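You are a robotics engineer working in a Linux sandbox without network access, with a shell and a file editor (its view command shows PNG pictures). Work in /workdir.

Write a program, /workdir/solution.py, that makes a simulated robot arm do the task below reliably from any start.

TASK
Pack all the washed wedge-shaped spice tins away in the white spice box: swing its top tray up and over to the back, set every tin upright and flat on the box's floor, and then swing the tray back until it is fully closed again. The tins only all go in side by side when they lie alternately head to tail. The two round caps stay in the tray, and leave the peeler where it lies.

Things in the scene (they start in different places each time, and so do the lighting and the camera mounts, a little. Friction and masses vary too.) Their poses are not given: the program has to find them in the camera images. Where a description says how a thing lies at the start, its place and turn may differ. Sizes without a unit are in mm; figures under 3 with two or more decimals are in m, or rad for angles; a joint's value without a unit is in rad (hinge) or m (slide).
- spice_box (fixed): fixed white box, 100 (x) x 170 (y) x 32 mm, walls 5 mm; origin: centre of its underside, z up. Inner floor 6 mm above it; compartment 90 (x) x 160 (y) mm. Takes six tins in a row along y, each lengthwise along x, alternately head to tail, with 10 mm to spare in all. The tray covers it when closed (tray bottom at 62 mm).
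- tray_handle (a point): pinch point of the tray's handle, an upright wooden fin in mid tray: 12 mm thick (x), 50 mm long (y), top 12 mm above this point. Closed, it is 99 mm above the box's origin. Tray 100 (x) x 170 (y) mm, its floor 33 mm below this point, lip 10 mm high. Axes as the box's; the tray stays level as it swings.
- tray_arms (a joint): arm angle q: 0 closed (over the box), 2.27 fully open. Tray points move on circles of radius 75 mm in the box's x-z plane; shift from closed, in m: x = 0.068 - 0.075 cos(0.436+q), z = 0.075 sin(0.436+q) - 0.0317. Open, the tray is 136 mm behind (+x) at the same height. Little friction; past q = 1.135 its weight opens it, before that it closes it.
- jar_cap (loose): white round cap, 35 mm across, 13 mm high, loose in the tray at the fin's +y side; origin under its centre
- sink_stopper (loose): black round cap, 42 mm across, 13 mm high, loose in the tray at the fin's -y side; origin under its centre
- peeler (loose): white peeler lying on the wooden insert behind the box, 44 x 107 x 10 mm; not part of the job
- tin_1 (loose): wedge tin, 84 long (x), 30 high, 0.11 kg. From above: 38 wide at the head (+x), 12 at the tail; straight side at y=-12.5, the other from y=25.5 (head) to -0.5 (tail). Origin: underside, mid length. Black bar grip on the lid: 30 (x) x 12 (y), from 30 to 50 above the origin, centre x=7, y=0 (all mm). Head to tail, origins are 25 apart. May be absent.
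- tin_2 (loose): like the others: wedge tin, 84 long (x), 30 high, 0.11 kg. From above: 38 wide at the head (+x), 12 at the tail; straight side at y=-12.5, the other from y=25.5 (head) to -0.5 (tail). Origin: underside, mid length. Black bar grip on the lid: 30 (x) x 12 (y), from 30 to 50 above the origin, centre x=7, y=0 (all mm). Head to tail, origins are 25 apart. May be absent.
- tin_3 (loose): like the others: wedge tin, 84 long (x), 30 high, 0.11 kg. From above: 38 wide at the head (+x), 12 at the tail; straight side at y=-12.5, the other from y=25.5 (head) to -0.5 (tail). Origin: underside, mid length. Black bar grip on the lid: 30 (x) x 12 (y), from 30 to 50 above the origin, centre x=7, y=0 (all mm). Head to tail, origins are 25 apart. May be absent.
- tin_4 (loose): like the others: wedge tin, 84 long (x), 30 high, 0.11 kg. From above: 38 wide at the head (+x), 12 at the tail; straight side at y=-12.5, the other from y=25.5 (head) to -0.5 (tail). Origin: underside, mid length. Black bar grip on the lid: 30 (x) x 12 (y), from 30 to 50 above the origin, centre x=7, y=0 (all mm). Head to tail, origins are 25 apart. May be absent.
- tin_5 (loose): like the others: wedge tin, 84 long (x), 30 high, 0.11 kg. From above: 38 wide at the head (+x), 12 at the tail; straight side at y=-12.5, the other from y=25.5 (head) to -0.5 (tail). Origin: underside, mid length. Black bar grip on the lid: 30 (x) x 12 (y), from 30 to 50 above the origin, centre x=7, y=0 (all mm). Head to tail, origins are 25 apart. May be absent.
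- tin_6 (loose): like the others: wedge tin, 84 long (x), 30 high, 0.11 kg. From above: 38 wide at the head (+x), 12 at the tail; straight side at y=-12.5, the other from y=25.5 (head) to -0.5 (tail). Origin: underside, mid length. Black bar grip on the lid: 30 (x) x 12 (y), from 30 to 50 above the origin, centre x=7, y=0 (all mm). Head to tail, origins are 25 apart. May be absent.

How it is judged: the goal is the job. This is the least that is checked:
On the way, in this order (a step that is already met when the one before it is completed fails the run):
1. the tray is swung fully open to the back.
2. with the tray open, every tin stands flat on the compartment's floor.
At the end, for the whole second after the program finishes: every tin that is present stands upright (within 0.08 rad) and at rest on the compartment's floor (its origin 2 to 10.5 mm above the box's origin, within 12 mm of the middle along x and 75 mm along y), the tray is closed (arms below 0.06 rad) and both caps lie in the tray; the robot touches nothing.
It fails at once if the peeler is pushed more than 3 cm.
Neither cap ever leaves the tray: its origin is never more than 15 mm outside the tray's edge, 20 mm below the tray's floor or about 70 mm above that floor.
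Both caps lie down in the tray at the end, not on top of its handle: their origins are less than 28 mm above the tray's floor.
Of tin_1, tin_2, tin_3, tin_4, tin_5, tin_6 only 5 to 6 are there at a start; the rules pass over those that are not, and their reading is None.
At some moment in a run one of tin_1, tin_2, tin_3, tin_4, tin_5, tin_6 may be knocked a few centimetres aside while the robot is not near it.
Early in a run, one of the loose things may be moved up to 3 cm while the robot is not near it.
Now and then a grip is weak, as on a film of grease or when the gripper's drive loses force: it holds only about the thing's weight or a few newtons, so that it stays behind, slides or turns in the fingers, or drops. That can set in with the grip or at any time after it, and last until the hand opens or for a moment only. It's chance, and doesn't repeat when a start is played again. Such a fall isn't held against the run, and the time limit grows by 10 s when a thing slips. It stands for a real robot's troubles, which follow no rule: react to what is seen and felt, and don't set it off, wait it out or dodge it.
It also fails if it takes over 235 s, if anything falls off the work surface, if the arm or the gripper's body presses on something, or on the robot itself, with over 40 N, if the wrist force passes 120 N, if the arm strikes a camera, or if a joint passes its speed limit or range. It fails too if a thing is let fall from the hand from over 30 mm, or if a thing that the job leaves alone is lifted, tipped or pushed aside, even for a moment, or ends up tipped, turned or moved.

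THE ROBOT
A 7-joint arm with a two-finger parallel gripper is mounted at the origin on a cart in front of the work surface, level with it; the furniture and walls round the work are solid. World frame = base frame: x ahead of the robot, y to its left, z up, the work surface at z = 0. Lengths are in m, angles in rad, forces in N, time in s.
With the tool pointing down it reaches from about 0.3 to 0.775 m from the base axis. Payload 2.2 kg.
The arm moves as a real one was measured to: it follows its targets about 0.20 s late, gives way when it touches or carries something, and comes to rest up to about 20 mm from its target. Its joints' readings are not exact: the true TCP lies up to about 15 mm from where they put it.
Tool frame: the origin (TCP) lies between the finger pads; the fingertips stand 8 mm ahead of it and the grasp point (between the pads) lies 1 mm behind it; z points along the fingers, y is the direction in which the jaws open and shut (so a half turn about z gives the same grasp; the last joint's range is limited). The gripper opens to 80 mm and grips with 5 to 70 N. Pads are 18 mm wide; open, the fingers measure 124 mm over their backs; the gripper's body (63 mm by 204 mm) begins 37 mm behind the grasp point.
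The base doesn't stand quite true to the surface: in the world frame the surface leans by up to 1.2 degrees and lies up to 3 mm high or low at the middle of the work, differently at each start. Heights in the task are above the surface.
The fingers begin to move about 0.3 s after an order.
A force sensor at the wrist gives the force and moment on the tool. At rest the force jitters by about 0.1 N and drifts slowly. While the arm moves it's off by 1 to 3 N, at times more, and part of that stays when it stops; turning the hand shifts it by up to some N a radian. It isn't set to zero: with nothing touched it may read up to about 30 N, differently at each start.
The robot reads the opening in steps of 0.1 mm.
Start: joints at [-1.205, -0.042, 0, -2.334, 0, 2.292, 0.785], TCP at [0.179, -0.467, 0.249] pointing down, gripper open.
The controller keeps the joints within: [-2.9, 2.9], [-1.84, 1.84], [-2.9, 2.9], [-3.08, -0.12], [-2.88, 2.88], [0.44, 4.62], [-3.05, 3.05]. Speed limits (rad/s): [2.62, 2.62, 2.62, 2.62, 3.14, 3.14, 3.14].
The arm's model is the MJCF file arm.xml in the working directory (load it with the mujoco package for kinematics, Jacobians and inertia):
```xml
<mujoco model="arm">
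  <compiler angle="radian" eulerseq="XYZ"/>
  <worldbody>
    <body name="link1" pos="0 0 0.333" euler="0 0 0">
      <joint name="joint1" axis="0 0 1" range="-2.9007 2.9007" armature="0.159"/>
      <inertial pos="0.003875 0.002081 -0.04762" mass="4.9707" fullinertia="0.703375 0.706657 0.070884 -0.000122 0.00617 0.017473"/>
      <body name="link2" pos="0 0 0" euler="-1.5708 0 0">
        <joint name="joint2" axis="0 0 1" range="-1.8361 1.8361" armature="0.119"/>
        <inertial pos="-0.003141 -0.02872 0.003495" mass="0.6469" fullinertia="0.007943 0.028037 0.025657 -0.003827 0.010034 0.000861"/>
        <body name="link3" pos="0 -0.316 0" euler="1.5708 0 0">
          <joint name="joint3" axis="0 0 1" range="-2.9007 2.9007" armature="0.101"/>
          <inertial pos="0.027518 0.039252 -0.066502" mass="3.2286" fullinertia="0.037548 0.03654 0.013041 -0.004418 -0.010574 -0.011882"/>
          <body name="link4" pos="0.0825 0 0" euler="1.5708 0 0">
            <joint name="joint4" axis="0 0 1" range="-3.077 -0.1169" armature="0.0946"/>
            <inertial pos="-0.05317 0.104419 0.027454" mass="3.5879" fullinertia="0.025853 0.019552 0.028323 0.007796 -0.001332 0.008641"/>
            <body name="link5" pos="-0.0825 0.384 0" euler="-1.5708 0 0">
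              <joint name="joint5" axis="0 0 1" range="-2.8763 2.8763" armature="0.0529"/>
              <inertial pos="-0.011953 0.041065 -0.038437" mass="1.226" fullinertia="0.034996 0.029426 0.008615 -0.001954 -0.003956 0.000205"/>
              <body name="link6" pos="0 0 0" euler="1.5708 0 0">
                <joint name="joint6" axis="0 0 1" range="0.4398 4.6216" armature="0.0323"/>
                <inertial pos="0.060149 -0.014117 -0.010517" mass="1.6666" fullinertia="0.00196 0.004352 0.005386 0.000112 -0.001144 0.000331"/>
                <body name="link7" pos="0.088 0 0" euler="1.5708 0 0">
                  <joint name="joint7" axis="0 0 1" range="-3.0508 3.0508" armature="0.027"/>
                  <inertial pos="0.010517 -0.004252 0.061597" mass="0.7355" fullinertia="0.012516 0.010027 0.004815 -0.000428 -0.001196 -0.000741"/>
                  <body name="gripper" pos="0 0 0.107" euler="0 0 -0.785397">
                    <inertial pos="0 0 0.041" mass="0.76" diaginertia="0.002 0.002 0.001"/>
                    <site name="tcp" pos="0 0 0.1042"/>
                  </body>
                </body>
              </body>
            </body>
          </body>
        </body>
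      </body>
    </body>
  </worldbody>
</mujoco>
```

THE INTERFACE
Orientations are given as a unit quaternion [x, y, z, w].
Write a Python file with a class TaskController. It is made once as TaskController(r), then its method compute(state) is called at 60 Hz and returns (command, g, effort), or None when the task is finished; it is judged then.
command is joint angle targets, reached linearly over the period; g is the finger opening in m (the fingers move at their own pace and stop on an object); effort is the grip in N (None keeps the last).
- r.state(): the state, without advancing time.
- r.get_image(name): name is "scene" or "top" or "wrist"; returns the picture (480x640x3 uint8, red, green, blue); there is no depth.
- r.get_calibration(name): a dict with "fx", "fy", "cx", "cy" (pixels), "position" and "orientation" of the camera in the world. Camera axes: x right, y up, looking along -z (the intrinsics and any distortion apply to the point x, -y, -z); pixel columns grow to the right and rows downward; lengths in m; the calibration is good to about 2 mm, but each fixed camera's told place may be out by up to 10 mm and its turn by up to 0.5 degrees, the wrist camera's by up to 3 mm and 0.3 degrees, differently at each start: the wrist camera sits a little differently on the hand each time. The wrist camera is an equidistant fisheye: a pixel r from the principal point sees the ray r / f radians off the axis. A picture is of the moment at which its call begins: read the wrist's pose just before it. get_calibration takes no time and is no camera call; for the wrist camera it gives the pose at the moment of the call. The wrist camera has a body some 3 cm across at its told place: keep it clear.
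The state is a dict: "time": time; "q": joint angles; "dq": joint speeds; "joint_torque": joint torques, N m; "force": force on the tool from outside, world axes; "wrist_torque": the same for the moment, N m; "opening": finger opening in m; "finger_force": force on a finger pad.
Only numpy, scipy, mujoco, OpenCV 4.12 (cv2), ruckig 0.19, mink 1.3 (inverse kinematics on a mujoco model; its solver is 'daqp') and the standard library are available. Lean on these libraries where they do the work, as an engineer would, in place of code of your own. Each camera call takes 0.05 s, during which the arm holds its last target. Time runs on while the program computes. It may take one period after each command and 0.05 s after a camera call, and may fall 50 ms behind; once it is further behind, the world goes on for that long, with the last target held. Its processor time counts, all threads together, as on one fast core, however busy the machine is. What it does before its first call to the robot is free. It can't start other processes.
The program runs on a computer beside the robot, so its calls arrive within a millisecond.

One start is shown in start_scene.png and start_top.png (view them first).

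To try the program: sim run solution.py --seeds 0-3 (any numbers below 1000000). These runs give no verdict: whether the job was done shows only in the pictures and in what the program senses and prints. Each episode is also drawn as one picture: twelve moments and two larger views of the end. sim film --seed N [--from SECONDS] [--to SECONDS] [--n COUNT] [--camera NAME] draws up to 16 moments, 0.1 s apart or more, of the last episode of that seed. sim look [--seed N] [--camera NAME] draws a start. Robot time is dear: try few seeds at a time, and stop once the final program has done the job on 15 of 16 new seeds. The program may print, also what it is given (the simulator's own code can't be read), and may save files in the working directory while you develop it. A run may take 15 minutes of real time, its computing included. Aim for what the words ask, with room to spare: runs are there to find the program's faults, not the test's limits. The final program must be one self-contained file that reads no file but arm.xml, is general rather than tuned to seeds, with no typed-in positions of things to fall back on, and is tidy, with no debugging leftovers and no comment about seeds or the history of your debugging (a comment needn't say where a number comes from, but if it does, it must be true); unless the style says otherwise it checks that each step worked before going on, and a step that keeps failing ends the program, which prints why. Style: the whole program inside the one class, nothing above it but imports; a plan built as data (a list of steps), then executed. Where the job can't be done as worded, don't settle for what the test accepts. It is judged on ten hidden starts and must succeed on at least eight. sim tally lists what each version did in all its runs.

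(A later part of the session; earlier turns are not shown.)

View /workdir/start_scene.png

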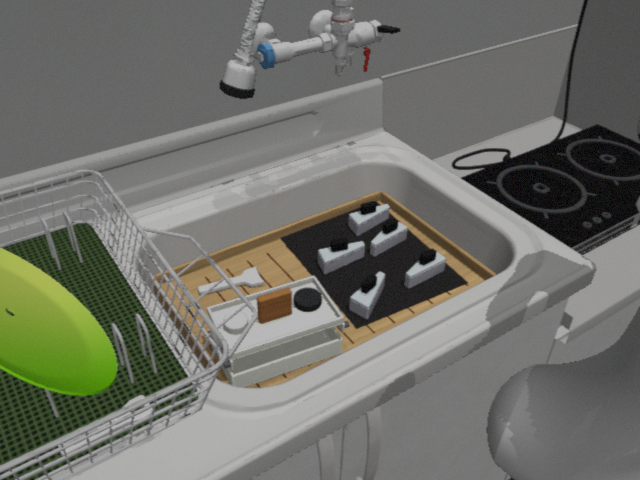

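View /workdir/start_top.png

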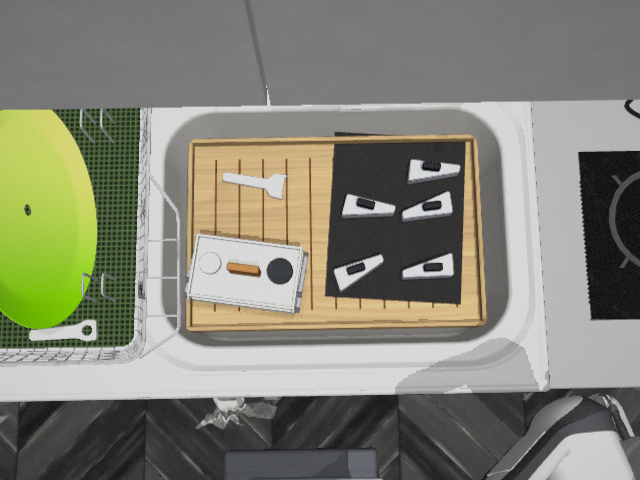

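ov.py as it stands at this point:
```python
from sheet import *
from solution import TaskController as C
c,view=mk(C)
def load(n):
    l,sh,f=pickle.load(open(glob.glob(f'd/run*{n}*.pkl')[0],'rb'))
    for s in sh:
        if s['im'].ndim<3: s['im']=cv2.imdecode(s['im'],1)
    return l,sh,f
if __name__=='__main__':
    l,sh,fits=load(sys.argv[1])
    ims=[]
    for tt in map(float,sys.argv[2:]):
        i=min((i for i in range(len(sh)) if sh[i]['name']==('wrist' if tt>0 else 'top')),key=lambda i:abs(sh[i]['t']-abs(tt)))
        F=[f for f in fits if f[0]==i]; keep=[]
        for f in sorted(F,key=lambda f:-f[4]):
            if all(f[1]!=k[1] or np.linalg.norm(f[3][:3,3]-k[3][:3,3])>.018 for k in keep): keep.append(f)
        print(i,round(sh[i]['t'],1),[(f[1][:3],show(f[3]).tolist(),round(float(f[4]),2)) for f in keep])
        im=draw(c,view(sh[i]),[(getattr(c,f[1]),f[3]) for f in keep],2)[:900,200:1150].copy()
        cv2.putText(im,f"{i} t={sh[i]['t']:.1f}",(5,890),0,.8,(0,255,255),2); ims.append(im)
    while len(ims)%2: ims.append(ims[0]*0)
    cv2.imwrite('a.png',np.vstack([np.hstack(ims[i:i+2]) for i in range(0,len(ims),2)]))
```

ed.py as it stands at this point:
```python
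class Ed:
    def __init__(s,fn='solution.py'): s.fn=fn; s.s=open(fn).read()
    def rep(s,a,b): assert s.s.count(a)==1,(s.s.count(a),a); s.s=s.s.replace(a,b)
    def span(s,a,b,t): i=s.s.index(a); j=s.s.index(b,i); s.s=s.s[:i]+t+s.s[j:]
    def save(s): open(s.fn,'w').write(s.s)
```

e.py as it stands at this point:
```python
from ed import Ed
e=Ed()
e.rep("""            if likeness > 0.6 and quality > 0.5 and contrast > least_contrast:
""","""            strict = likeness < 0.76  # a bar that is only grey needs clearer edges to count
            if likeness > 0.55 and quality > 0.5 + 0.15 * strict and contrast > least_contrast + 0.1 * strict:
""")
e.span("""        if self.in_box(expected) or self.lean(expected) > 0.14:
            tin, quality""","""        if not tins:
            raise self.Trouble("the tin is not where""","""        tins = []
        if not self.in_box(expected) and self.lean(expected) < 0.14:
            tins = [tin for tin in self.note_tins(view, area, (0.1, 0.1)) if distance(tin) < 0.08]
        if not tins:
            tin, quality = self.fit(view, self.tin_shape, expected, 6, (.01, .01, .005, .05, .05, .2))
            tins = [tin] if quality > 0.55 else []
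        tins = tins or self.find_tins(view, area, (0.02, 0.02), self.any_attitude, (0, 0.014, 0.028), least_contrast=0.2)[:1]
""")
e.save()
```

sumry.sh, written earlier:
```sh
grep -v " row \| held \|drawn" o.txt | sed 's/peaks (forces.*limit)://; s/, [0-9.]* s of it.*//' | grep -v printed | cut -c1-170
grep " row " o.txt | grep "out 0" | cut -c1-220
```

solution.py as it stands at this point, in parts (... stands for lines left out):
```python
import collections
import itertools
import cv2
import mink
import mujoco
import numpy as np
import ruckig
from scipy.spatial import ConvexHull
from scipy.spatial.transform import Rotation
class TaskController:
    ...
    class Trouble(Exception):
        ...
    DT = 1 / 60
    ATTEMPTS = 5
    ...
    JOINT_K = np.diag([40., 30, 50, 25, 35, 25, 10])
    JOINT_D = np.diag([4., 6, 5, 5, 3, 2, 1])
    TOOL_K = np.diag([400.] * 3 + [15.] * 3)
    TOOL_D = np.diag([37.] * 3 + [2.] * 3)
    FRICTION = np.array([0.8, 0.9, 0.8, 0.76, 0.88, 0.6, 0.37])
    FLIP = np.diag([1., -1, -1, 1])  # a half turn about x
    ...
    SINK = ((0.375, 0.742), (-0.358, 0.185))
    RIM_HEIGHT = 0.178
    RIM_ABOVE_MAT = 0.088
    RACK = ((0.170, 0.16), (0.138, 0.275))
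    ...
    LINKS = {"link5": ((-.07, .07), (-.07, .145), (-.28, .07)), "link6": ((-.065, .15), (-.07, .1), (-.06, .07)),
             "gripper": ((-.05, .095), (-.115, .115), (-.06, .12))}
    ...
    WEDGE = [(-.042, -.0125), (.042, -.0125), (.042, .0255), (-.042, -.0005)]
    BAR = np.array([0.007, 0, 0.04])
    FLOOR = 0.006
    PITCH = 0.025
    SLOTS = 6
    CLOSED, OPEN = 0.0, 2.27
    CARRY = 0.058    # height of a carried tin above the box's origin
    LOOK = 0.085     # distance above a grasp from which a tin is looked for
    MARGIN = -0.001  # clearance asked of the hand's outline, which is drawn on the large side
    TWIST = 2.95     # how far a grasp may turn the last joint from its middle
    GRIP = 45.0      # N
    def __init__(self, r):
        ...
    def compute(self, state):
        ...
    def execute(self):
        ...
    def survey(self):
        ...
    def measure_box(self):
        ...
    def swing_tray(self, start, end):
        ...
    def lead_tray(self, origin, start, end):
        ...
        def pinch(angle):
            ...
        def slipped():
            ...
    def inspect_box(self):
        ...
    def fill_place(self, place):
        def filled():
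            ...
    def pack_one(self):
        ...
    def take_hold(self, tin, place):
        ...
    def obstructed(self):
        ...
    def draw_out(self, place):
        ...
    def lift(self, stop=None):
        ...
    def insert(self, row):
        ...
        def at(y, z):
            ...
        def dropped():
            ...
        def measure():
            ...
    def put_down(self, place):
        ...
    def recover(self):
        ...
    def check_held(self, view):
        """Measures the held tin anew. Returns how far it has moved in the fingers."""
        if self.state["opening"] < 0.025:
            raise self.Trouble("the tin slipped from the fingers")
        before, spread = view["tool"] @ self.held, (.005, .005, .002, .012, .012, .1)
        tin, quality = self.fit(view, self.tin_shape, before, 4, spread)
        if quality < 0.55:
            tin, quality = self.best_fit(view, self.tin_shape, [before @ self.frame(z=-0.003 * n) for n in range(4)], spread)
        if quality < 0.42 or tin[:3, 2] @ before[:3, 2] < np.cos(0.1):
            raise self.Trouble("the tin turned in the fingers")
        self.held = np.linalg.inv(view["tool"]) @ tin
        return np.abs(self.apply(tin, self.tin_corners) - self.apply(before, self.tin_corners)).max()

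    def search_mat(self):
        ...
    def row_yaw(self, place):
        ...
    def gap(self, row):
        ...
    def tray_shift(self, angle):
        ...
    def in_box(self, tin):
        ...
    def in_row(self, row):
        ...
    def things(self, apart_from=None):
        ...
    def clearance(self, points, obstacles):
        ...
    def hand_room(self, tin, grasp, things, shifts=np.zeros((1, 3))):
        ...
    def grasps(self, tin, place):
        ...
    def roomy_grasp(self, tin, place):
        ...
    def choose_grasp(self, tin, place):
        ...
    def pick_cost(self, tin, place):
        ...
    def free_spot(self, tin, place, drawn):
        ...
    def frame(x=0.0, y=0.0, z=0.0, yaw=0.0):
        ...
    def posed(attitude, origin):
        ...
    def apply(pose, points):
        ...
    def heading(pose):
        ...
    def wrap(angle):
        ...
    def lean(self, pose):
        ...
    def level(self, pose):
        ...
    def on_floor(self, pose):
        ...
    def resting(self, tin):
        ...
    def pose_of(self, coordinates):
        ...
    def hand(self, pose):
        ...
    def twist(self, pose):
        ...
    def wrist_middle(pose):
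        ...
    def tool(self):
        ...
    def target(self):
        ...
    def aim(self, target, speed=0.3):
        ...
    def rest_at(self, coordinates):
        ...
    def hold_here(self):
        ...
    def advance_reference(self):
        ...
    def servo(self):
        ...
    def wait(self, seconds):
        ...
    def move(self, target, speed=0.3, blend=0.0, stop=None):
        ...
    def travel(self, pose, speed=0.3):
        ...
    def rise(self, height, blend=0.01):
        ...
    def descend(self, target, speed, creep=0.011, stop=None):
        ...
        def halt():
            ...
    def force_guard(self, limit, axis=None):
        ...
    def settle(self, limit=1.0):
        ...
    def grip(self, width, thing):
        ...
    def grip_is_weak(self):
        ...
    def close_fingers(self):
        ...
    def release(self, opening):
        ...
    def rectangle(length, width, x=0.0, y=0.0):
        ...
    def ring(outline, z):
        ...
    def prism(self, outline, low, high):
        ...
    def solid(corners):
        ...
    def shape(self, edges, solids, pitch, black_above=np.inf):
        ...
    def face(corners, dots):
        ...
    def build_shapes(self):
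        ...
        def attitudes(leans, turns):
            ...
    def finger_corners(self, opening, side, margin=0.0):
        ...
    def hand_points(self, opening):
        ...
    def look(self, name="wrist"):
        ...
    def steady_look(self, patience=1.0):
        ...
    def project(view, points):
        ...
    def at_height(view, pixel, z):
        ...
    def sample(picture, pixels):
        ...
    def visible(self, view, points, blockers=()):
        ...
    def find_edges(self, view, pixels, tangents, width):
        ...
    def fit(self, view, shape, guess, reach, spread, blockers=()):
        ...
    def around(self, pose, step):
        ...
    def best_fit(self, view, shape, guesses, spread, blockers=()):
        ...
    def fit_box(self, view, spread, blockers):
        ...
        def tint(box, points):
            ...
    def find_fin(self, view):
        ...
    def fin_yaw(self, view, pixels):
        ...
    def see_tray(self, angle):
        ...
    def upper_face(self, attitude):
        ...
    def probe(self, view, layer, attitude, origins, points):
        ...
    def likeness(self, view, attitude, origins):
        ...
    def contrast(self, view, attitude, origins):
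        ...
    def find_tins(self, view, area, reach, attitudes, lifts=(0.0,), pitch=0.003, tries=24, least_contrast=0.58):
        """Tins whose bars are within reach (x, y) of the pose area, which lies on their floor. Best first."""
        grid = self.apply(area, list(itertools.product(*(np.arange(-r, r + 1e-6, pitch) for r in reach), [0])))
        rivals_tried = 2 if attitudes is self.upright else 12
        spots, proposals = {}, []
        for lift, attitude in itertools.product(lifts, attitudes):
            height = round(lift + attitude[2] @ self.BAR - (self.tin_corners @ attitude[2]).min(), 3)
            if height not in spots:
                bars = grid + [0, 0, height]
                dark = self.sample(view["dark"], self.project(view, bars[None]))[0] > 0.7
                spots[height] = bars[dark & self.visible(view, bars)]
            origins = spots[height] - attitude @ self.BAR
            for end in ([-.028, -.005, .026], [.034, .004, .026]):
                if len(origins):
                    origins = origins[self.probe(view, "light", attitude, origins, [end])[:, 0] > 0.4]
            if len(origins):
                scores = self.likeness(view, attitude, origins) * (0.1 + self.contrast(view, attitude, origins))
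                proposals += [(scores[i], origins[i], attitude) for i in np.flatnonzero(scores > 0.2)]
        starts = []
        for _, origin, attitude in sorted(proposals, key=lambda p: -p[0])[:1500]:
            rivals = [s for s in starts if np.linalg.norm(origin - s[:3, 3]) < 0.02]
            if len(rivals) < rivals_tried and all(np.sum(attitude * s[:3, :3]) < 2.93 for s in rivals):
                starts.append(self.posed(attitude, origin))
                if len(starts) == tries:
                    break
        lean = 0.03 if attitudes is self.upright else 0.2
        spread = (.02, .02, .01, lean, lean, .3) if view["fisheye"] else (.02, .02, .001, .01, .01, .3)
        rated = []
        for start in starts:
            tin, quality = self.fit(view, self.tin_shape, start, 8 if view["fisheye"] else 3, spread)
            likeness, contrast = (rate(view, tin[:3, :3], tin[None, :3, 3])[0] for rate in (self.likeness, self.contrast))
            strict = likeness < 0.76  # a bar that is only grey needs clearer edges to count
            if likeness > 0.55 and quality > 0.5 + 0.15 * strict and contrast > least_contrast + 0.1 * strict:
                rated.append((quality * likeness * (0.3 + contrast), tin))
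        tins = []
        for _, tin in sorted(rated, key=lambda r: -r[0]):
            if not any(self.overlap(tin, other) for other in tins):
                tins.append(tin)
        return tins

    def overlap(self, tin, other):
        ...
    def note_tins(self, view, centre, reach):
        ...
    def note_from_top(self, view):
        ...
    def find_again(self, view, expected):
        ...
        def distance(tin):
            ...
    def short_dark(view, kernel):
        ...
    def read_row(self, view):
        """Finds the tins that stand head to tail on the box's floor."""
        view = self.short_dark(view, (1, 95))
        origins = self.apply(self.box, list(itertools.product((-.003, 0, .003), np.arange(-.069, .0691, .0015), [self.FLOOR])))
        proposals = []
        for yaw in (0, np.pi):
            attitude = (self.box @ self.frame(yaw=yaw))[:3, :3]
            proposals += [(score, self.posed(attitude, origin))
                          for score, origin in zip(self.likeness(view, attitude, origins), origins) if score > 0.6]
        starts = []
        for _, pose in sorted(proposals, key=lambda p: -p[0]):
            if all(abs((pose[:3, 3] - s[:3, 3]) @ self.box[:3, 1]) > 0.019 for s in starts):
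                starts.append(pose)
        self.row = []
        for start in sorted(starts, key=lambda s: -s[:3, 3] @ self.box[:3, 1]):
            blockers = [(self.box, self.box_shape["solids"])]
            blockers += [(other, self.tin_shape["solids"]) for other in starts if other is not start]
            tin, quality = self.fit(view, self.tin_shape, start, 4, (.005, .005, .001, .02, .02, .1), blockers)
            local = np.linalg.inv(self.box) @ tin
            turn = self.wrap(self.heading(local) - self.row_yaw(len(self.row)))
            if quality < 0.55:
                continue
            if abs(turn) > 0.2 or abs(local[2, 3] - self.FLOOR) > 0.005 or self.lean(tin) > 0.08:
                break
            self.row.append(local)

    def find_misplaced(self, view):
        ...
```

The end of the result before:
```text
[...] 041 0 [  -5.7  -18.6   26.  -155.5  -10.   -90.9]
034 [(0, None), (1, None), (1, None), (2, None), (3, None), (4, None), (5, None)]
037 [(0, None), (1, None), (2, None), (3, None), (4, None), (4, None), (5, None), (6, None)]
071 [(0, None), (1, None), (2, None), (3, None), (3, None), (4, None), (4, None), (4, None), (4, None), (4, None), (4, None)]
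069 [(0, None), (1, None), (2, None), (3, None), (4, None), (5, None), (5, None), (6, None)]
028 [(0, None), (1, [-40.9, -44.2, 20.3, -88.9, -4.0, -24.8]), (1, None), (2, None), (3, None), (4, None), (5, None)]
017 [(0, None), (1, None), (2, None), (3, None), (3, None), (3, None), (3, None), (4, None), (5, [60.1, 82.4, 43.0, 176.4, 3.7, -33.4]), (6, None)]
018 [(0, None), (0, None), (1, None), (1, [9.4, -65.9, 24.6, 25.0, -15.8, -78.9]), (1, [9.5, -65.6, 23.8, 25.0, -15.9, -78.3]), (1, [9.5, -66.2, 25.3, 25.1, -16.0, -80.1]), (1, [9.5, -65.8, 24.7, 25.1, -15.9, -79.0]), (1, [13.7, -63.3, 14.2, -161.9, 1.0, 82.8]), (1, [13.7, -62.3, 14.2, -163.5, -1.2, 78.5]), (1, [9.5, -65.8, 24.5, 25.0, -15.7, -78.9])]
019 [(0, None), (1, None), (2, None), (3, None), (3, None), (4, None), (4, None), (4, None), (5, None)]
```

```bash
cd /workdir; cat > sv2.py <<'EOF'
from ov import *
ims=[]
for n in list(range(43,68))+[13,14,15,16,17,23,24,25,27,28,29,32,33,34,35,36,38,40,41,69,71]:
    log,sh,f=load('%03d_'%n); cc,vw=mk(C); v=vw(sh[0]); cc.state=cc.r.state(); list(cc.survey())
    if len(cc.outside)==5 or n==61:
        im=np.uint8(v['image'])[...,::-1].copy(); P=np.array([cc.project(v,cc.apply(t,cc.BAR)) for t in cc.outside])
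        for p in P: cv2.circle(im,tuple(np.int32(p)),3,(0,0,255),-1)
        x,y=np.int32(P.mean(0)); ims.append(cv2.resize(im[max(y-130,0):y+130,max(x-130,0):x+130],(300,300)))
ims+=[ims[0]*0]*(-len(ims)%6)
cv2.imwrite('a.png',np.vstack([np.hstack(ims[i:i+6]) for i in range(0,len(ims),6)]))
for n in ('028','017','018','040','041'):
    log,sh,f=load(n+'_'); B={x[0]:x[3] for x in f if x[1]=='box_shape' and sh[x[0]]['op']>.05}
    for i,b in list(B.items())[:9 if n in('017','018') else 3]:
        c.box=b; c.outside=[]; v=view(sh[i]); c.read_row(v); m=c.find_misplaced(v)
        if m is not None: print(n,i,np.round([c.fit(v,c.tin_shape,m,2,(.001,)*6)[1]]+[r(v,m[:3,:3],m[None,:3,3])[0] for r in (c.likeness,c.contrast)],2))
EOF
python sv2.py
```

View /workdir/a.png

```text
028 12 [0.67 0.58 0.45]
017 69 [0.65 0.61 0.38]
018 27 [0.52 0.99 0.64]
018 30 [0.54 1.   0.65]
018 33 [0.51 1.   0.64]
018 36 [0.49 1.   0.65]
018 39 [0.58 0.98 0.58]
018 42 [0.45 1.   0.6 ]
040 12 [0.78 1.   0.56]
040 14 [0.83 1.   0.55]
041 14 [0.84 1.   0.67]
041 16 [0.83 1.   0.67]
```

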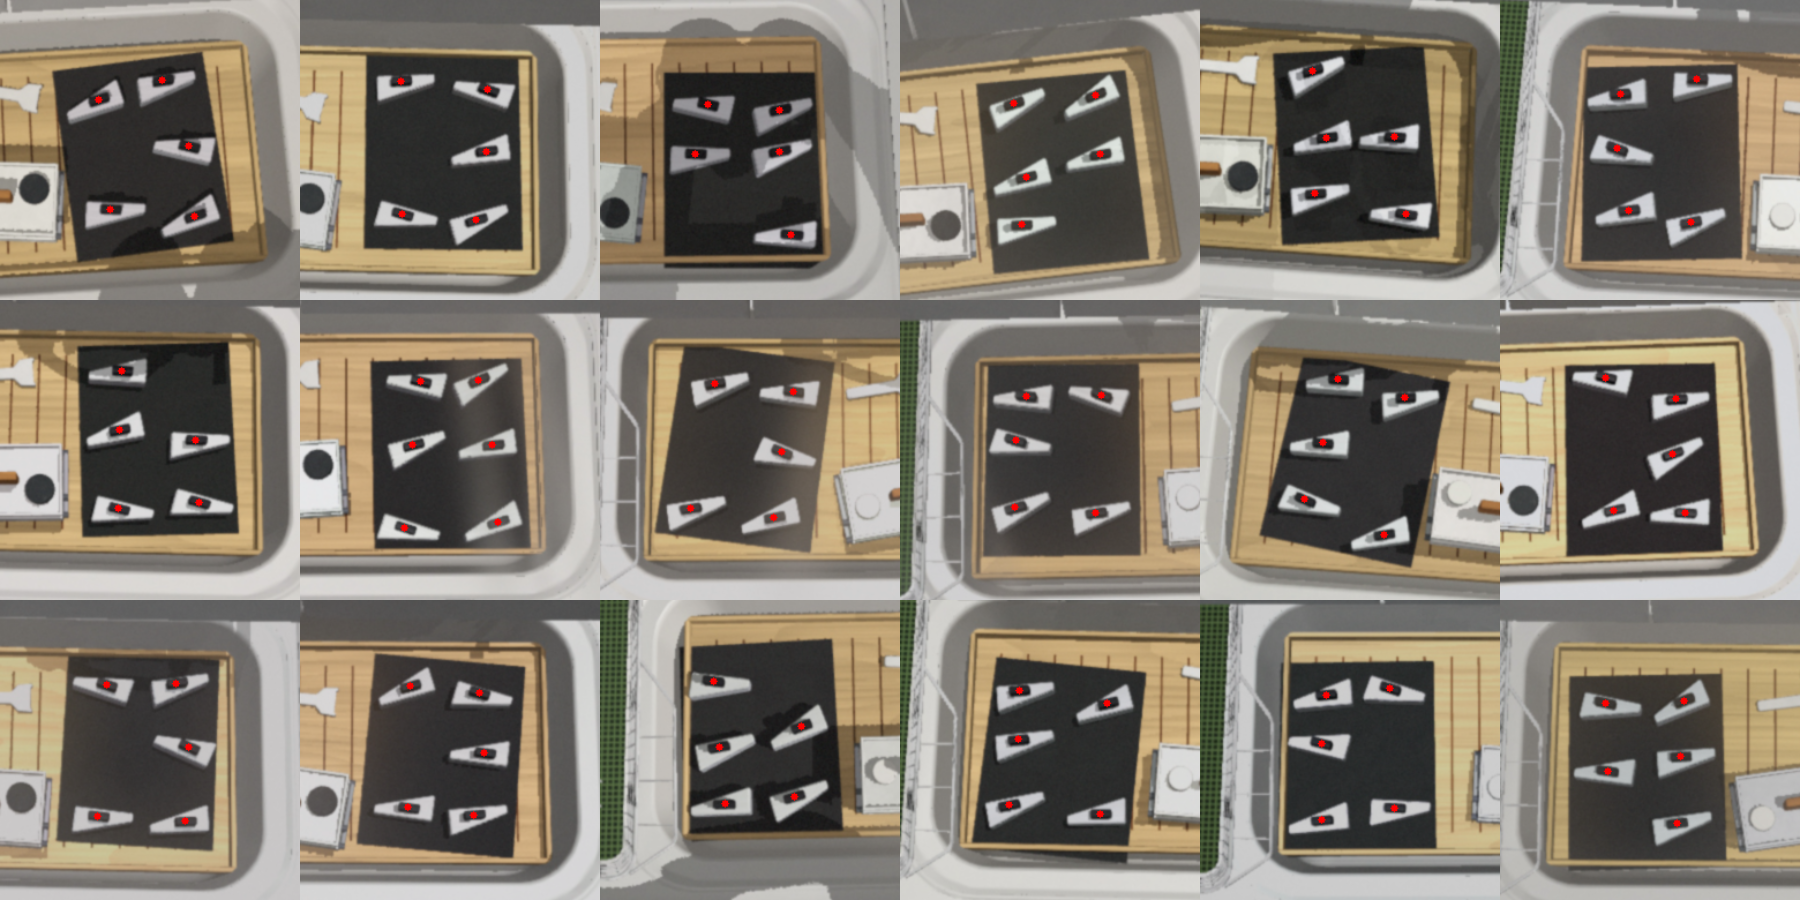

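```bash
cd /workdir; cat > e.py <<'EOF'
from ed import Ed
e=Ed()
e.span("            strict = likeness < 0.76","                rated.append((quality * likeness","""            black_bar = likeness > 0.76 and quality > 0.5 and contrast > least_contrast
            grey_bar = likeness > 0.55 and quality > 0.65 and contrast > max(least_contrast + 0.1, 0.5)
            if black_bar or grey_bar:
""")
e.save()
EOF
python e.py; cat solution.py wrap.py > w.py; sim run w.py --seeds 106,219 > o.txt; bash sumry.sh; grep held o.txt | cut -c1-150
```

```text
seed 106: ran (211.92 s
   {'wrist_N': 7.42, 'joint_speed': 0.57}
    57.1 s, fill place 3: the grip on the tin went weak
    123.4 s, fill place 5: the tin is not in its place in the row
    139.1 s, fill place 5: the tin slid in the fingers
    157.4 s, fill place 5: the tin is not in its place in the row
    Done: 6 tins packed and the tray closed
    saved d/run073_80911.pkl
seed 219: ran (141.61 s
   {'wrist_N': 7.05, 'joint_speed': 0.52}
    Done: 5 tins packed and the tray closed
    saved d/run072_76636.pkl
2 run
    200.2 row [[-3.4, 68.4, 6.1, 2.6], [-2.2, 42.9, 5.8, 1.6], [-3.0, 17.9, 6.1, -1.2], [-0.8, -6.2, 5.8, 0.5], [-0.9, -32.0, 5.8, -1.2], [-3.1, -60.6, 6.1, 0.0]] out 0 mis None box [490.7, -200.7, 87.0, 179.8, 1.3, 0.9]
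    130.6 row [[-3.5, 66.7, 5.9, -0.3], [-0.9, 43.4, 5.9, -0.4], [-3.2, 17.6, 6.1, -0.1], [-1.5, -7.3, 5.8, 0.9], [-0.6, -32.9, 6.0, -1.1]] out 0 mis None box [483.2, -220.3, 86.6, -170.0, -0.2, 1.1]
      20.6 held [-0.5, 7.1, -46.5, -90.0, 0.0, -0.2] clear 24.2 h 0.0460 w 0.030 q3 -0.00 q7 0.41 at [ 0.46 -0.04  0.13  0.33 -0.02 -0.02] out 5
      34.5 held [0.2, -8.1, -46.0, 90.1, 0.0, 0.2] clear 20.3 h 0.0460 w 0.030 q3 -0.00 q7 -2.07 at [ 0.54 -0.03  0.13  2.83 -0.02 -0.02] out 4
      50.5 held [-0.6, 6.8, -46.4, -90.2, -0.0, -0.1] clear 7.2 h 0.0460 w 0.030 q3 0.00 q7 0.36 at [ 0.65 -0.04  0.14  0.39 -0.02 -0.02] out 3
      62.8 held [-0.5, 6.8, -46.4, -90.2, 0.0, -0.2] clear 7.5 h 0.0460 w 0.030 q3 -0.00 q7 0.36 at [ 0.65 -0.04  0.14  0.38 -0.02 -0.02] out 3
      79.2 held [-25.4, -0.4, -39.2, -0.3, 25.8, -0.1] clear 5.2 h 0.0460 w 0.012 q3 0.00 q7 -1.34 at [0.51 0.11 0.14 1.65 0.43 0.01] out 2
      88.1 held [-0.2, -7.8, -46.0, 90.1, 0.0, 0.1] clear 10.2 h 0.0460 w 0.030 q3 0.00 q7 0.76 at [ 0.52  0.02  0.13  0.08 -0.02 -0.02] out 2
      104.5 held [-25.5, -0.4, -39.0, -0.1, 25.8, -0.0] clear 11.8 h 0.0460 w 0.012 q3 0.00 q7 -1.12 at [ 0.55  0.09  0.14  1.29  0.42 -0.15] out 1
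      113.2 held [0.3, 6.2, -46.3, -90.0, -0.0, -0.1] clear 14.4 h 0.0460 w 0.030 q3 0.00 q7 -2.01 at [ 0.55  0.02  0.13  2.85 -0.02 -0.02] out 1
      129.0 held [-0.0, -7.0, -46.1, 90.0, 0.0, 0.0] clear 5.5 h 0.0460 w 0.030 q3 0.00 q7 -0.89 at [ 0.49 -0.19  0.14  1.61 -0.18 -0.04] out 1
      146.6 held [-1.7, -8.0, -46.1, 89.8, 0.1, 0.1] clear 9.8 h 0.0460 w 0.030 q3 -0.00 q7 2.04 at [ 0.5  -0.16  0.14 -1.56 -0.02 -0.02] out 2
      164.4 held [-1.6, 6.5, -46.1, -90.0, -0.0, 0.0] clear 4.8 h 0.0460 w 0.030 q3 -0.00 q7 2.31 at [ 0.48 -0.04  0.13 -1.59 -0.02 -0.02] out 1
      181.8 held [-25.6, 4.4, -38.6, 0.2, 25.8, 8.1] clear -0.7 h 0.0460 w 0.012 q3 0.00 q7 -1.17 at [ 0.65  0.09  0.14  1.41  0.4  -0.24] out 0
      190.7 held [-0.8, -7.9, -46.0, 90.1, 0.0, 0.1] clear 15.2 h 0.0460 w 0.030 q3 0.00 q7 1.02 at [ 0.65  0.01  0.14 -0.19 -0.02 -0.02] out 0
      20.8 held [0.2, 5.9, -46.1, -89.9, -0.0, -0.1] clear 8.4 h 0.0460 w 0.030 q3 0.00 q7 -2.00 at [ 0.55 -0.04  0.13  2.74 -0.02 -0.  ] out 4
      35.0 held [-0.3, -8.4, -46.0, 90.0, 0.1, 0.2] clear 23.8 h 0.0460 w 0.030 q3 0.00 q7 -2.59 at [ 0.46 -0.03  0.13  3.35 -0.02 -0.  ] out 3
      56.0 held [-19.3, -0.6, -47.6, -0.8, 14.4, -0.2] clear -0.7 h 0.0505 w 0.012 q3 -0.00 q7 -1.15 at [0.47 0.09 0.14 1.73 0.23 0.04] out 2
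      64.9 held [-0.4, 5.7, -46.2, -89.6, -0.0, -0.2] clear 13.5 h 0.0460 w 0.030 q3 0.00 q7 -2.43 at [ 0.48  0.02  0.13  3.29 -0.02 -0.  ] out 2
      81.2 held [-4.2, -0.8, -46.6, 179.3, -14.3, 0.1] clear 0.1 h 0.0460 w 0.012 q3 -0.00 q7 -1.02 at [ 0.64 -0.06  0.13  1.42  0.23 -0.04] out 1
      89.6 held [-0.2, -8.1, -46.0, 90.2, 0.0, 0.2] clear 3.5 h 0.0460 w 0.030 q3 -0.00 q7 -2.27 at [ 0.62 -0.05  0.13  3.   -0.02 -0.  ] out 1
      108.5 held [17.7, -6.5, -47.2, -179.8, 14.2, 7.8] clear -0.9 h 0.0505 w 0.012 q3 -0.00 q7 1.98 at [ 0.69  0.1   0.14 -1.34  0.25 -0.08] out 0
      120.0 held [-0.6, 6.1, -46.3, -89.7, -0.0, -0.2] clear 12.8 h 0.0460 w 0.030 q3 -0.00 q7 -2.51 at [ 0.65  0.02  0.13  3.34 -0.02 -0.  ] out 0
```

```bash
cd /workdir; grep -A30 "^seed 106: ran" o.txt | grep " row " | cut -c1-260; python ov.py 073 123 139 157 172
```

View /workdir/a.png

```text
    14.9 row [] out 6 mis None box [490.7, -200.7, 87.1, 179.8, 1.2, 0.9]
    28.8 row [[-0.7, -7.7, 5.6, -0.7]] out 5 mis None box [490.8, -200.7, 87.2, 179.8, 1.3, 0.9]
    44.9 row [[-3.1, 17.7, 6.0, -0.8], [-1.8, -6.9, 5.8, 0.4]] out 4 mis None box [490.7, -200.7, 87.2, 179.8, 1.3, 0.9]
    57.1 row [[-3.0, 17.7, 6.0, -0.6], [-1.9, -7.0, 5.9, 0.3]] out 4 mis None box [490.7, -200.8, 87.1, 179.8, 1.3, 0.9]
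    73.4 row [[-3.6, 42.6, 5.9, -0.2], [-2.1, 17.6, 5.9, 1.9], [-1.6, -7.1, 5.6, -0.9]] out 3 mis None box [490.7, -200.7, 87.1, 179.8, 1.3, 0.9]
    98.9 row [[-3.6, 66.6, 6.1, 1.2], [-2.2, 42.9, 5.8, 1.3], [-3.0, 17.7, 6.0, -1.2], [-1.4, -7.1, 5.8, 0.1]] out 2 mis None box [490.7, -200.7, 86.9, 179.8, 1.3, 0.9]
    123.4 row [[-3.5, 68.9, 6.1, 0.6], [-2.2, 42.7, 5.8, 1.4], [-3.0, 17.6, 6.0, -0.9]] out 1 mis [-1.4, -3.8, 5.4, 0.2, -0.4, 4.5] box [490.7, -200.7, 87.0, 179.8, 1.3, 0.9]
    139.1 row [[-3.4, 68.6, 6.1, 2.3], [-2.0, 43.2, 5.8, 1.9], [-2.9, 18.4, 6.0, -0.1]] out 2 mis [-1.4, -32.8, 3.4, -179.6, -0.1, -1.8] box [490.7, -200.6, 86.7, 179.8, 1.3, 0.9]
    157.4 row [[-3.3, 67.3, 6.1, 2.5], [-2.2, 43.0, 5.8, 1.6], [-3.0, 17.9, 6.0, -1.2], [-0.7, -6.7, 5.8, 0.3]] out 2 mis None box [490.7, -200.7, 86.9, 179.8, 1.3, 0.9]
    175.7 row [[-3.4, 67.1, 6.1, 2.5], [-2.1, 43.0, 5.8, 1.6], [-3.1, 17.9, 6.0, -1.2], [-0.7, -6.2, 5.8, 0.6], [-0.9, -32.1, 5.8, -1.0]] out 1 mis None box [490.7, -200.7, 87.0, 179.8, 1.3, 0.9]
    200.2 row [[-3.4, 68.4, 6.1, 2.6], [-2.2, 42.9, 5.8, 1.6], [-3.0, 17.9, 6.1, -1.2], [-0.8, -6.2, 5.8, 0.5], [-0.9, -32.0, 5.8, -1.2], [-3.1, -60.6, 6.1, 0.0]] out 0 mis None box [490.7, -200.7, 87.0, 179.8, 1.3, 0.9]
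56 123.0 [('box', [490.7, -200.7, 87.1, 179.8, 1.3, 0.9], 0.95), ('tin', [492.6, -243.4, 93.5, -178.8, 1.1, 1.0], 0.85), ('tin', [493.8, -269.6, 94.2, 0.4, -1.5, -1.2], 0.82), ('tin', [491.3, -167.5, 92.4, -0.0, -1.3, -1.1], 0.78), ('tin', [492.0, -196.9, 92.4, -180.0, 0.8, 5.4], 0.76), ('tin', [493.5, -218.3, 93.4, -1.1, -1.7, -1.1], 0.72), ('tin', [476.9, -210.2, 98.8, -0.8, -0.0, -22.7], 0.53), ('tin', [485.9, -168.5, 115.3, 3.6, 0.1, -8.0], 0.51), ('tin', [487.8, -148.6, 125.2, 1.3, -4.2, 26.0], 0.48), ('tin', [493.5, -201.9, 116.2, -163.8, 0.6, 22.9], 0.45), ('tin', [488.8, -151.1, 102.9, 4.0, 0.4, 28.4], 0.43), ('tin', [475.7, -186.7, 97.5, -31.0, 4.5, -0.9], 0.37)]
63 138.8 [('box', [490.7, -200.6, 86.8, 179.8, 1.3, 0.9], 0.98), ('tin', [492.4, -243.7, 93.3, -178.4, 1.1, 1.1], 0.85), ('tin', [493.4, -218.9, 93.1, -0.3, -1.6, -1.0], 0.81), ('tin', [493.6, -269.1, 93.9, 2.1, -1.3, -1.0], 0.79), ('tin', [492.1, -167.8, 89.6, 0.1, -1.4, -2.7], 0.72), ('tin', [478.8, -173.6, 130.7, -1.9, 9.1, -17.6], 0.64), ('tin', [483.9, -120.4, 133.6, -164.6, -14.9, -82.2], 0.6), ('tin', [492.3, -205.1, 136.0, 4.7, -17.7, -103.7], 0.53), ('tin', [495.8, -163.7, 110.6, 1.0, -12.1, -2.4], 0.51), ('tin', [485.9, -148.3, 122.7, 0.6, -1.2, 27.8], 0.48), ('tin', [510.0, -165.5, 95.2, -168.8, 6.8, 2.9], 0.4), ('tin', [498.3, -187.0, 104.7, 21.6, -2.4, -24.6], 0.36), ('tin', [479.2, -198.5, 113.5, -24.1, -11.1, -83.5], 0.32)]
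71 157.1 [('box', [490.7, -200.7, 86.9, 179.8, 1.3, 0.9], 0.99), ('tin', [492.6, -243.6, 93.4, -178.6, 1.1, 1.0], 0.84), ('tin', [491.3, -193.9, 92.7, -179.9, 1.0, 0.5], 0.8), ('tin', [493.5, -218.5, 93.3, -1.4, -1.7, -1.0], 0.79), ('tin', [493.6, -267.9, 94.1, 2.3, -1.4, -0.9], 0.75)]
78 170.2 [('tin', [492.3, -156.0, 126.9, 0.0, -1.2, -0.8], 0.86), ('box', [493.2, -198.4, 87.4, -179.9, 1.3, 0.9], 0.71)]
```

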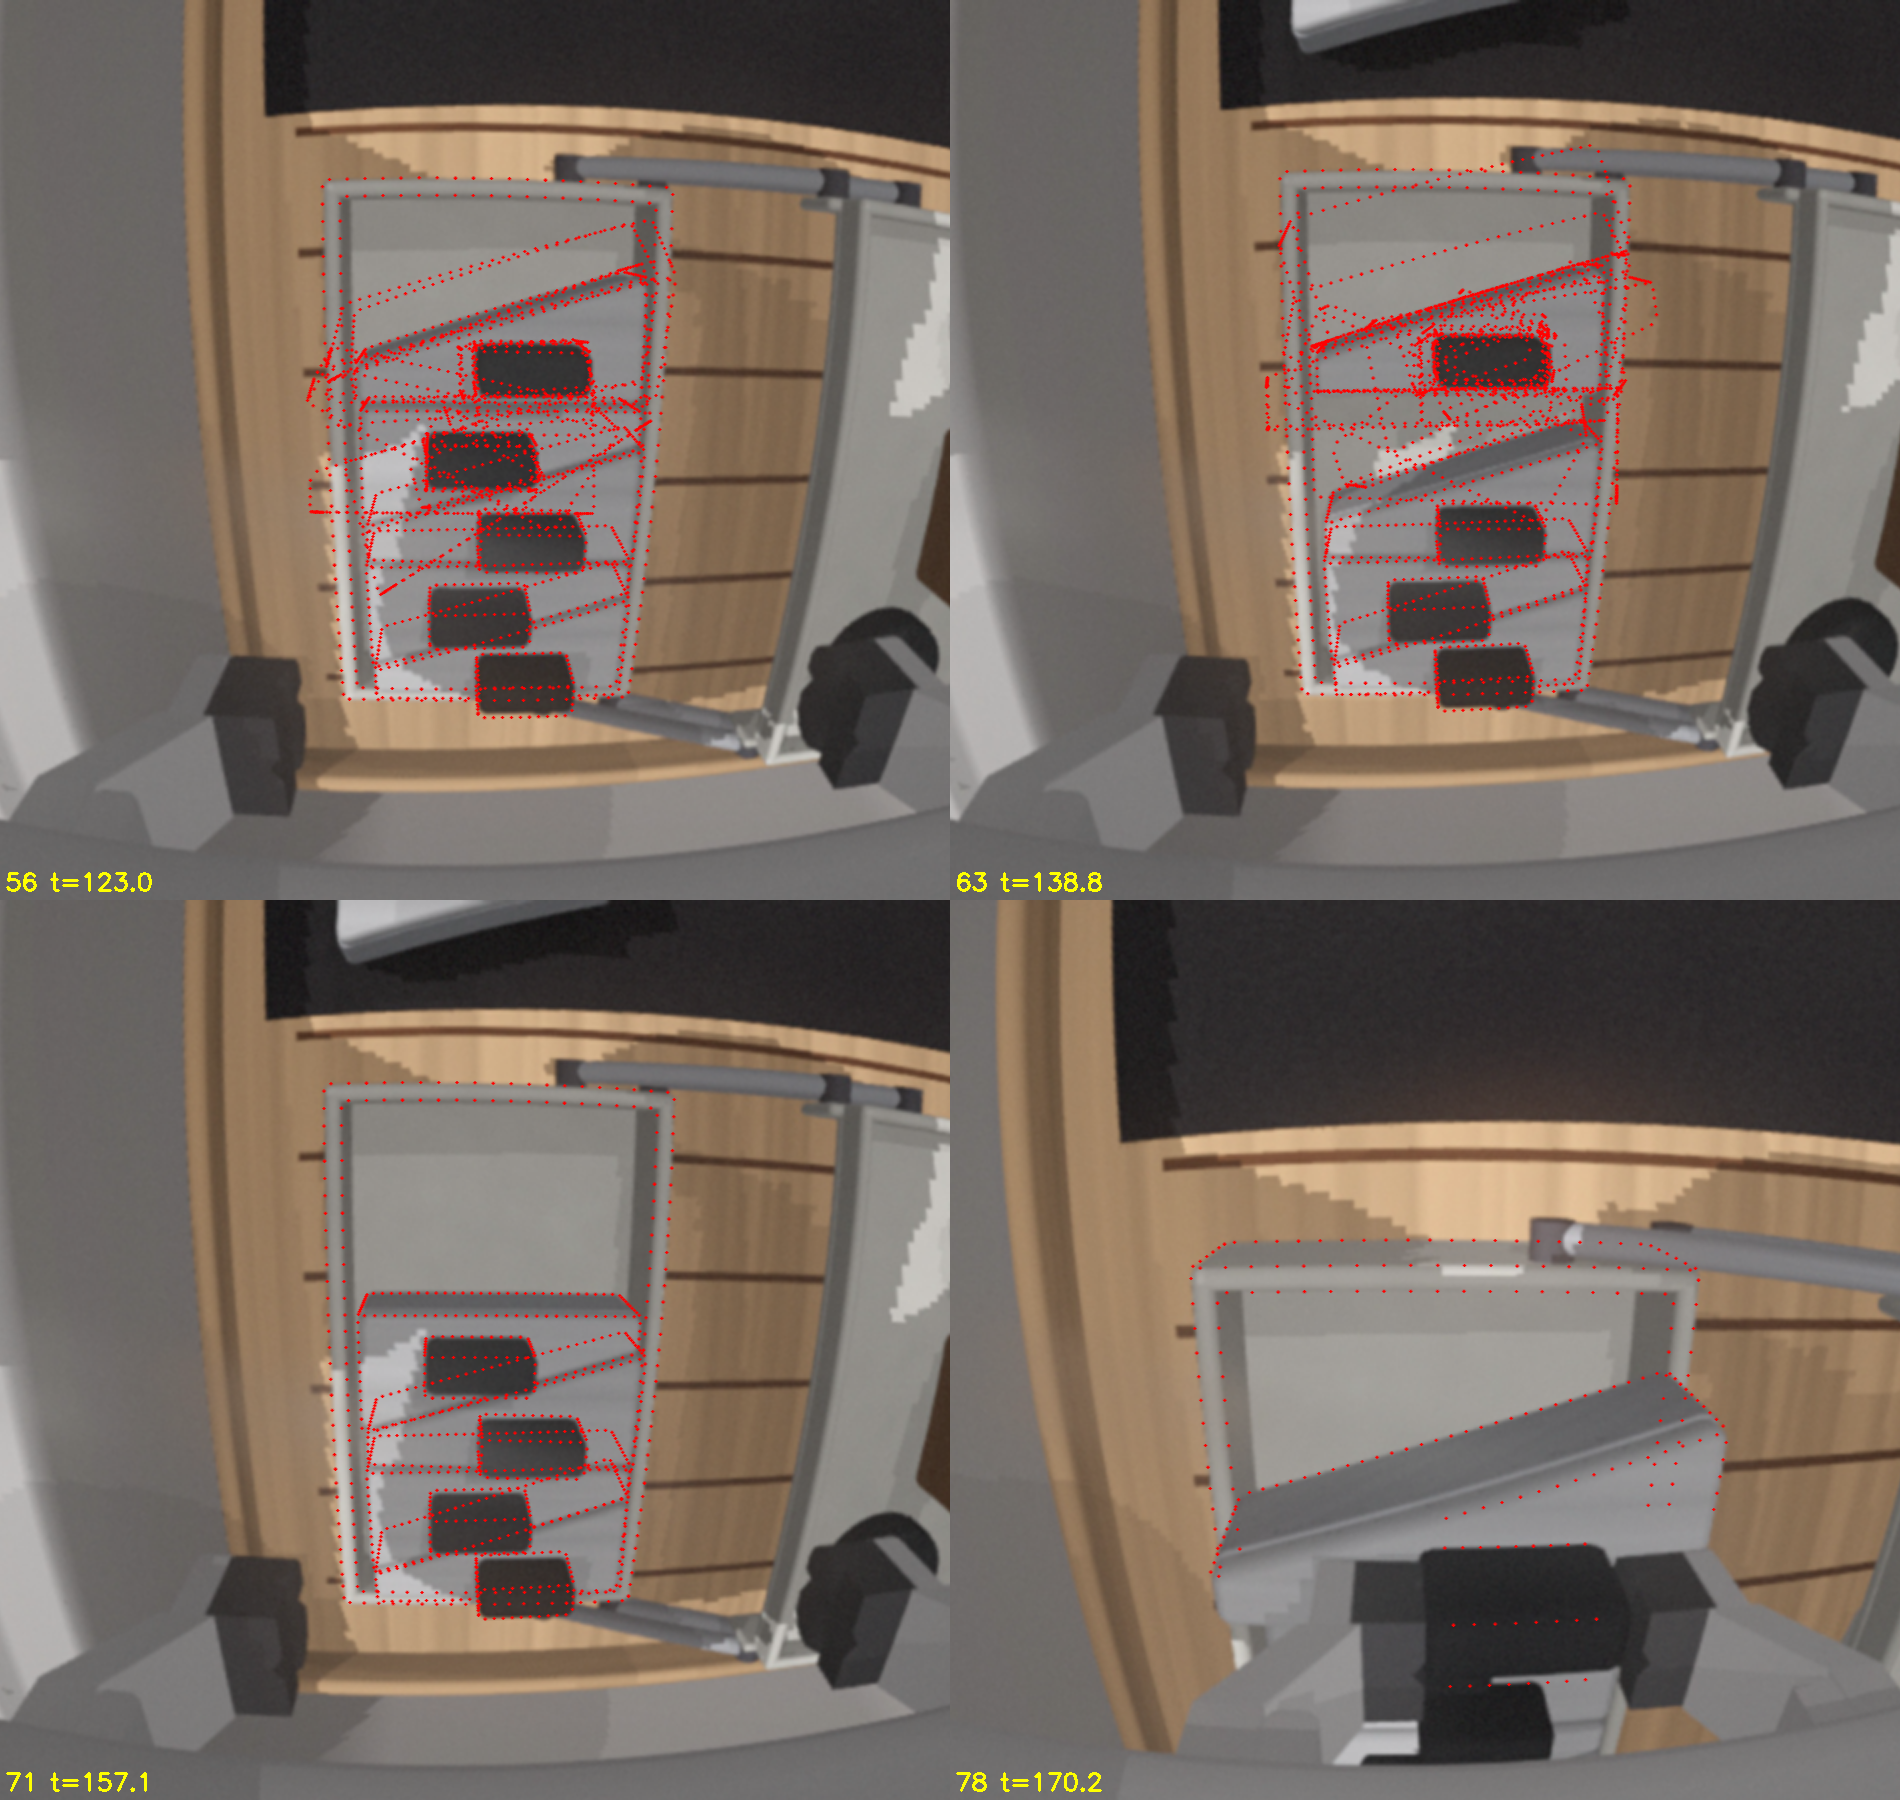

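```bash
cd /workdir; cat > rr.py <<'EOF'
from ov import *
R=[]
orig=c.fit
def fit(view,shape,guess,reach,spread,blockers=()):
    out=orig(view,shape,guess,reach,spread,blockers)
    t,q=orig(view,shape,guess,reach,(.005,.005,.0005,.004,.004,.1),blockers)
    L=np.linalg.inv(c.box); R.append((*tag,out[1],np.degrees(c.lean(out[0])),(L@out[0])[2,3]*1000,q,np.degrees(c.lean(t)),(L@t)[2,3]*1000,(L@t)[1,3]*1000)); return out
c.fit=fit
for n in '013 014 015 016 017 018 019 023 024 025 027 028 029 032 033 034 035 036 037 038 040 041 042 068 069 070 071 072 073'.split():
    log,sh,f=load(n+'_'); B={x[0]:x[3] for x in f if x[1]=='box_shape' and sh[x[0]]['op']>.05}
    for i,b in B.items():
        c.box=b; tag=(int(n),sh[i]['t']); c.read_row(view(sh[i]))
R=np.array(R); g=R[:,2]>.55; print(len(R),g.sum()); print(np.percentile(R[g][:,2:8],[0,1,10,50,90,99,100],axis=0).round(2))
print(R[g&((R[:,3]>2)|(R[:,5]<.62))].round(2)); print('rejected free',R[~g&(R[:,5]>.45)].round(2))
EOF
python rr.py
```

```text
596 575
[[0.55 0.02 5.33 0.53 0.   5.82]
 [0.63 0.04 5.48 0.63 0.   5.85]
 [0.72 0.13 5.65 0.72 0.01 5.9 ]
 [0.8  0.37 5.91 0.8  0.02 5.97]
 [0.88 0.59 6.07 0.88 0.05 6.01]
 [0.94 0.76 6.17 0.93 0.09 6.05]
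 [0.95 1.17 6.4  0.97 0.12 6.1 ]]
[[ 19.    64.8    0.64   0.62   6.01   0.59   0.02   6.01  15.61]
 [ 19.    75.14   0.59   0.51   6.07   0.6    0.02   6.04  15.4 ]
 [ 28.    40.09   0.63   0.39   5.69   0.62   0.01   5.9   -7.19]
 [ 32.    67.42   0.67   0.7    6.13   0.57   0.03   6.06  15.89]
 [ 73.   123.02   0.55   0.23   5.86   0.53   0.03   5.99  -7.5 ]]
rejected free []
```

```bash
cd /workdir; cat >> rr.py <<'EOF'
print(R[~g].round(2)); print(np.sort(R[g][:,2])[:15].round(2))
EOF
python rr.py | tail -24
```

```text
 [ 73.   123.02   0.55   0.23   5.86   0.53   0.03   5.99  -7.5 ]]
rejected free []
[[ 18.    54.02   0.43   1.05   6.     0.39   0.09   5.99 -30.26]
 [ 18.    57.51   0.42   1.15   6.03   0.35   0.1    6.   -29.93]
 [ 18.    65.36   0.4    1.29   6.05   0.37   0.1    6.   -29.98]
 [ 18.    76.19   0.43   1.2    6.03   0.38   0.09   6.   -29.98]
 [ 18.    87.08   0.41   0.89   5.97   0.35   0.08   6.01 -29.94]
 [ 18.    97.88   0.44   1.12   6.02   0.37   0.09   5.99 -29.9 ]
 [ 18.   101.42   0.42   1.29   6.09   0.35   0.08   6.   -30.08]
 [ 36.    98.75   0.33   0.06   6.03   0.31   0.01   6.   -66.14]
 [ 40.    28.48   0.25   0.06   5.88   0.26   0.01   5.97 -52.67]
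 [ 40.    30.94   0.24   0.11   5.93   0.25   0.     5.97 -52.22]
 [ 40.    32.35   0.24   0.1    5.87   0.24   0.01   5.96 -52.19]
 [ 40.    34.34   0.23   0.07   5.86   0.23   0.01   5.96 -52.38]
 [ 40.    35.79   0.26   0.07   5.91   0.26   0.     5.98 -52.4 ]
 [ 40.    37.1    0.23   0.12   5.89   0.24   0.01   5.97 -52.2 ]
 [ 40.    38.4    0.26   0.15   5.89   0.25   0.01   5.96 -52.06]
 [ 41.    29.58   0.34   0.1    6.04   0.34   0.     5.98 -57.97]
 [ 41.    30.98   0.38   0.06   6.     0.4    0.01   5.97 -57.19]
 [ 41.    32.4    0.29   0.07   6.03   0.28   0.01   5.97 -58.21]
 [ 41.    33.99   0.34   0.12   6.03   0.36   0.01   6.01 -57.  ]
 [ 41.    35.76   0.36   0.09   6.02   0.34   0.01   5.97 -57.25]
 [ 41.    37.15   0.29   0.12   6.03   0.31   0.01   5.98 -57.77]]
[0.55 0.59 0.62 0.63 0.63 0.63 0.63 0.63 0.64 0.64 0.64 0.64 0.65 0.65 0.65]
```

```bash
cd /workdir; cat > e.py <<'EOF'
from ed import Ed
e=Ed()
e.rep("""            if quality < 0.55:
                continue
""","""            if quality < 0.48:
                continue
""")
e.save()
EOF
python e.py; awk 'length>130{print FNR}' solution.py; python -m pyflakes solution.py 2>/dev/null; md5sum solution.py; sim run solution.py --seeds 108-111 | cut -c1-200
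```

```text
61e2e6bc037a375c3ed7998692e301ab  solution.py
seed 108: ran (145.51 s, 7.27 s of it while the program computed)
  peaks (forces smoothed over 0.04 s; joint_speed as a share of its limit): {'wrist_N': 8.34, 'joint_speed': 0.6}
  printed:
    28.7 s, fill place 1: the grip on the tin went weak
    Done: 6 tins packed and the tray closed
seed 109: ran (165.72 s, 8.07 s of it while the program computed)
  peaks (forces smoothed over 0.04 s; joint_speed as a share of its limit): {'wrist_N': 9.93, 'joint_speed': 0.51}
  printed:
    111.4 s, fill place 5: the grip on the tin went weak
    Done: 6 tins packed and the tray closed
seed 110: ran (162.32 s, 7.75 s of it while the program computed)
  peaks (forces smoothed over 0.04 s; joint_speed as a share of its limit): {'wrist_N': 7.18, 'joint_speed': 0.54}
  printed:
    82.8 s, fill place 4: the grip on the tin went weak
    Done: 6 tins packed and the tray closed
seed 111: ran (137.97 s, 5.59 s of it while the program computed)
  peaks (forces smoothed over 0.04 s; joint_speed as a share of its limit): {'wrist_N': 7.65, 'joint_speed': 0.57}
  printed:
    110.9 s, fill place 5: the grip on the tin went weak
    Done: 5 tins packed and the tray closed
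seed 108 drawn, picture: /workdir/pics/film_89_108.png
seed 109 drawn, picture: /workdir/pics/film_89_109.png
seed 110 drawn, picture: /workdir/pics/film_89_110.png
seed 111 drawn, picture: /workdir/pics/film_89_111.png
4 run
```

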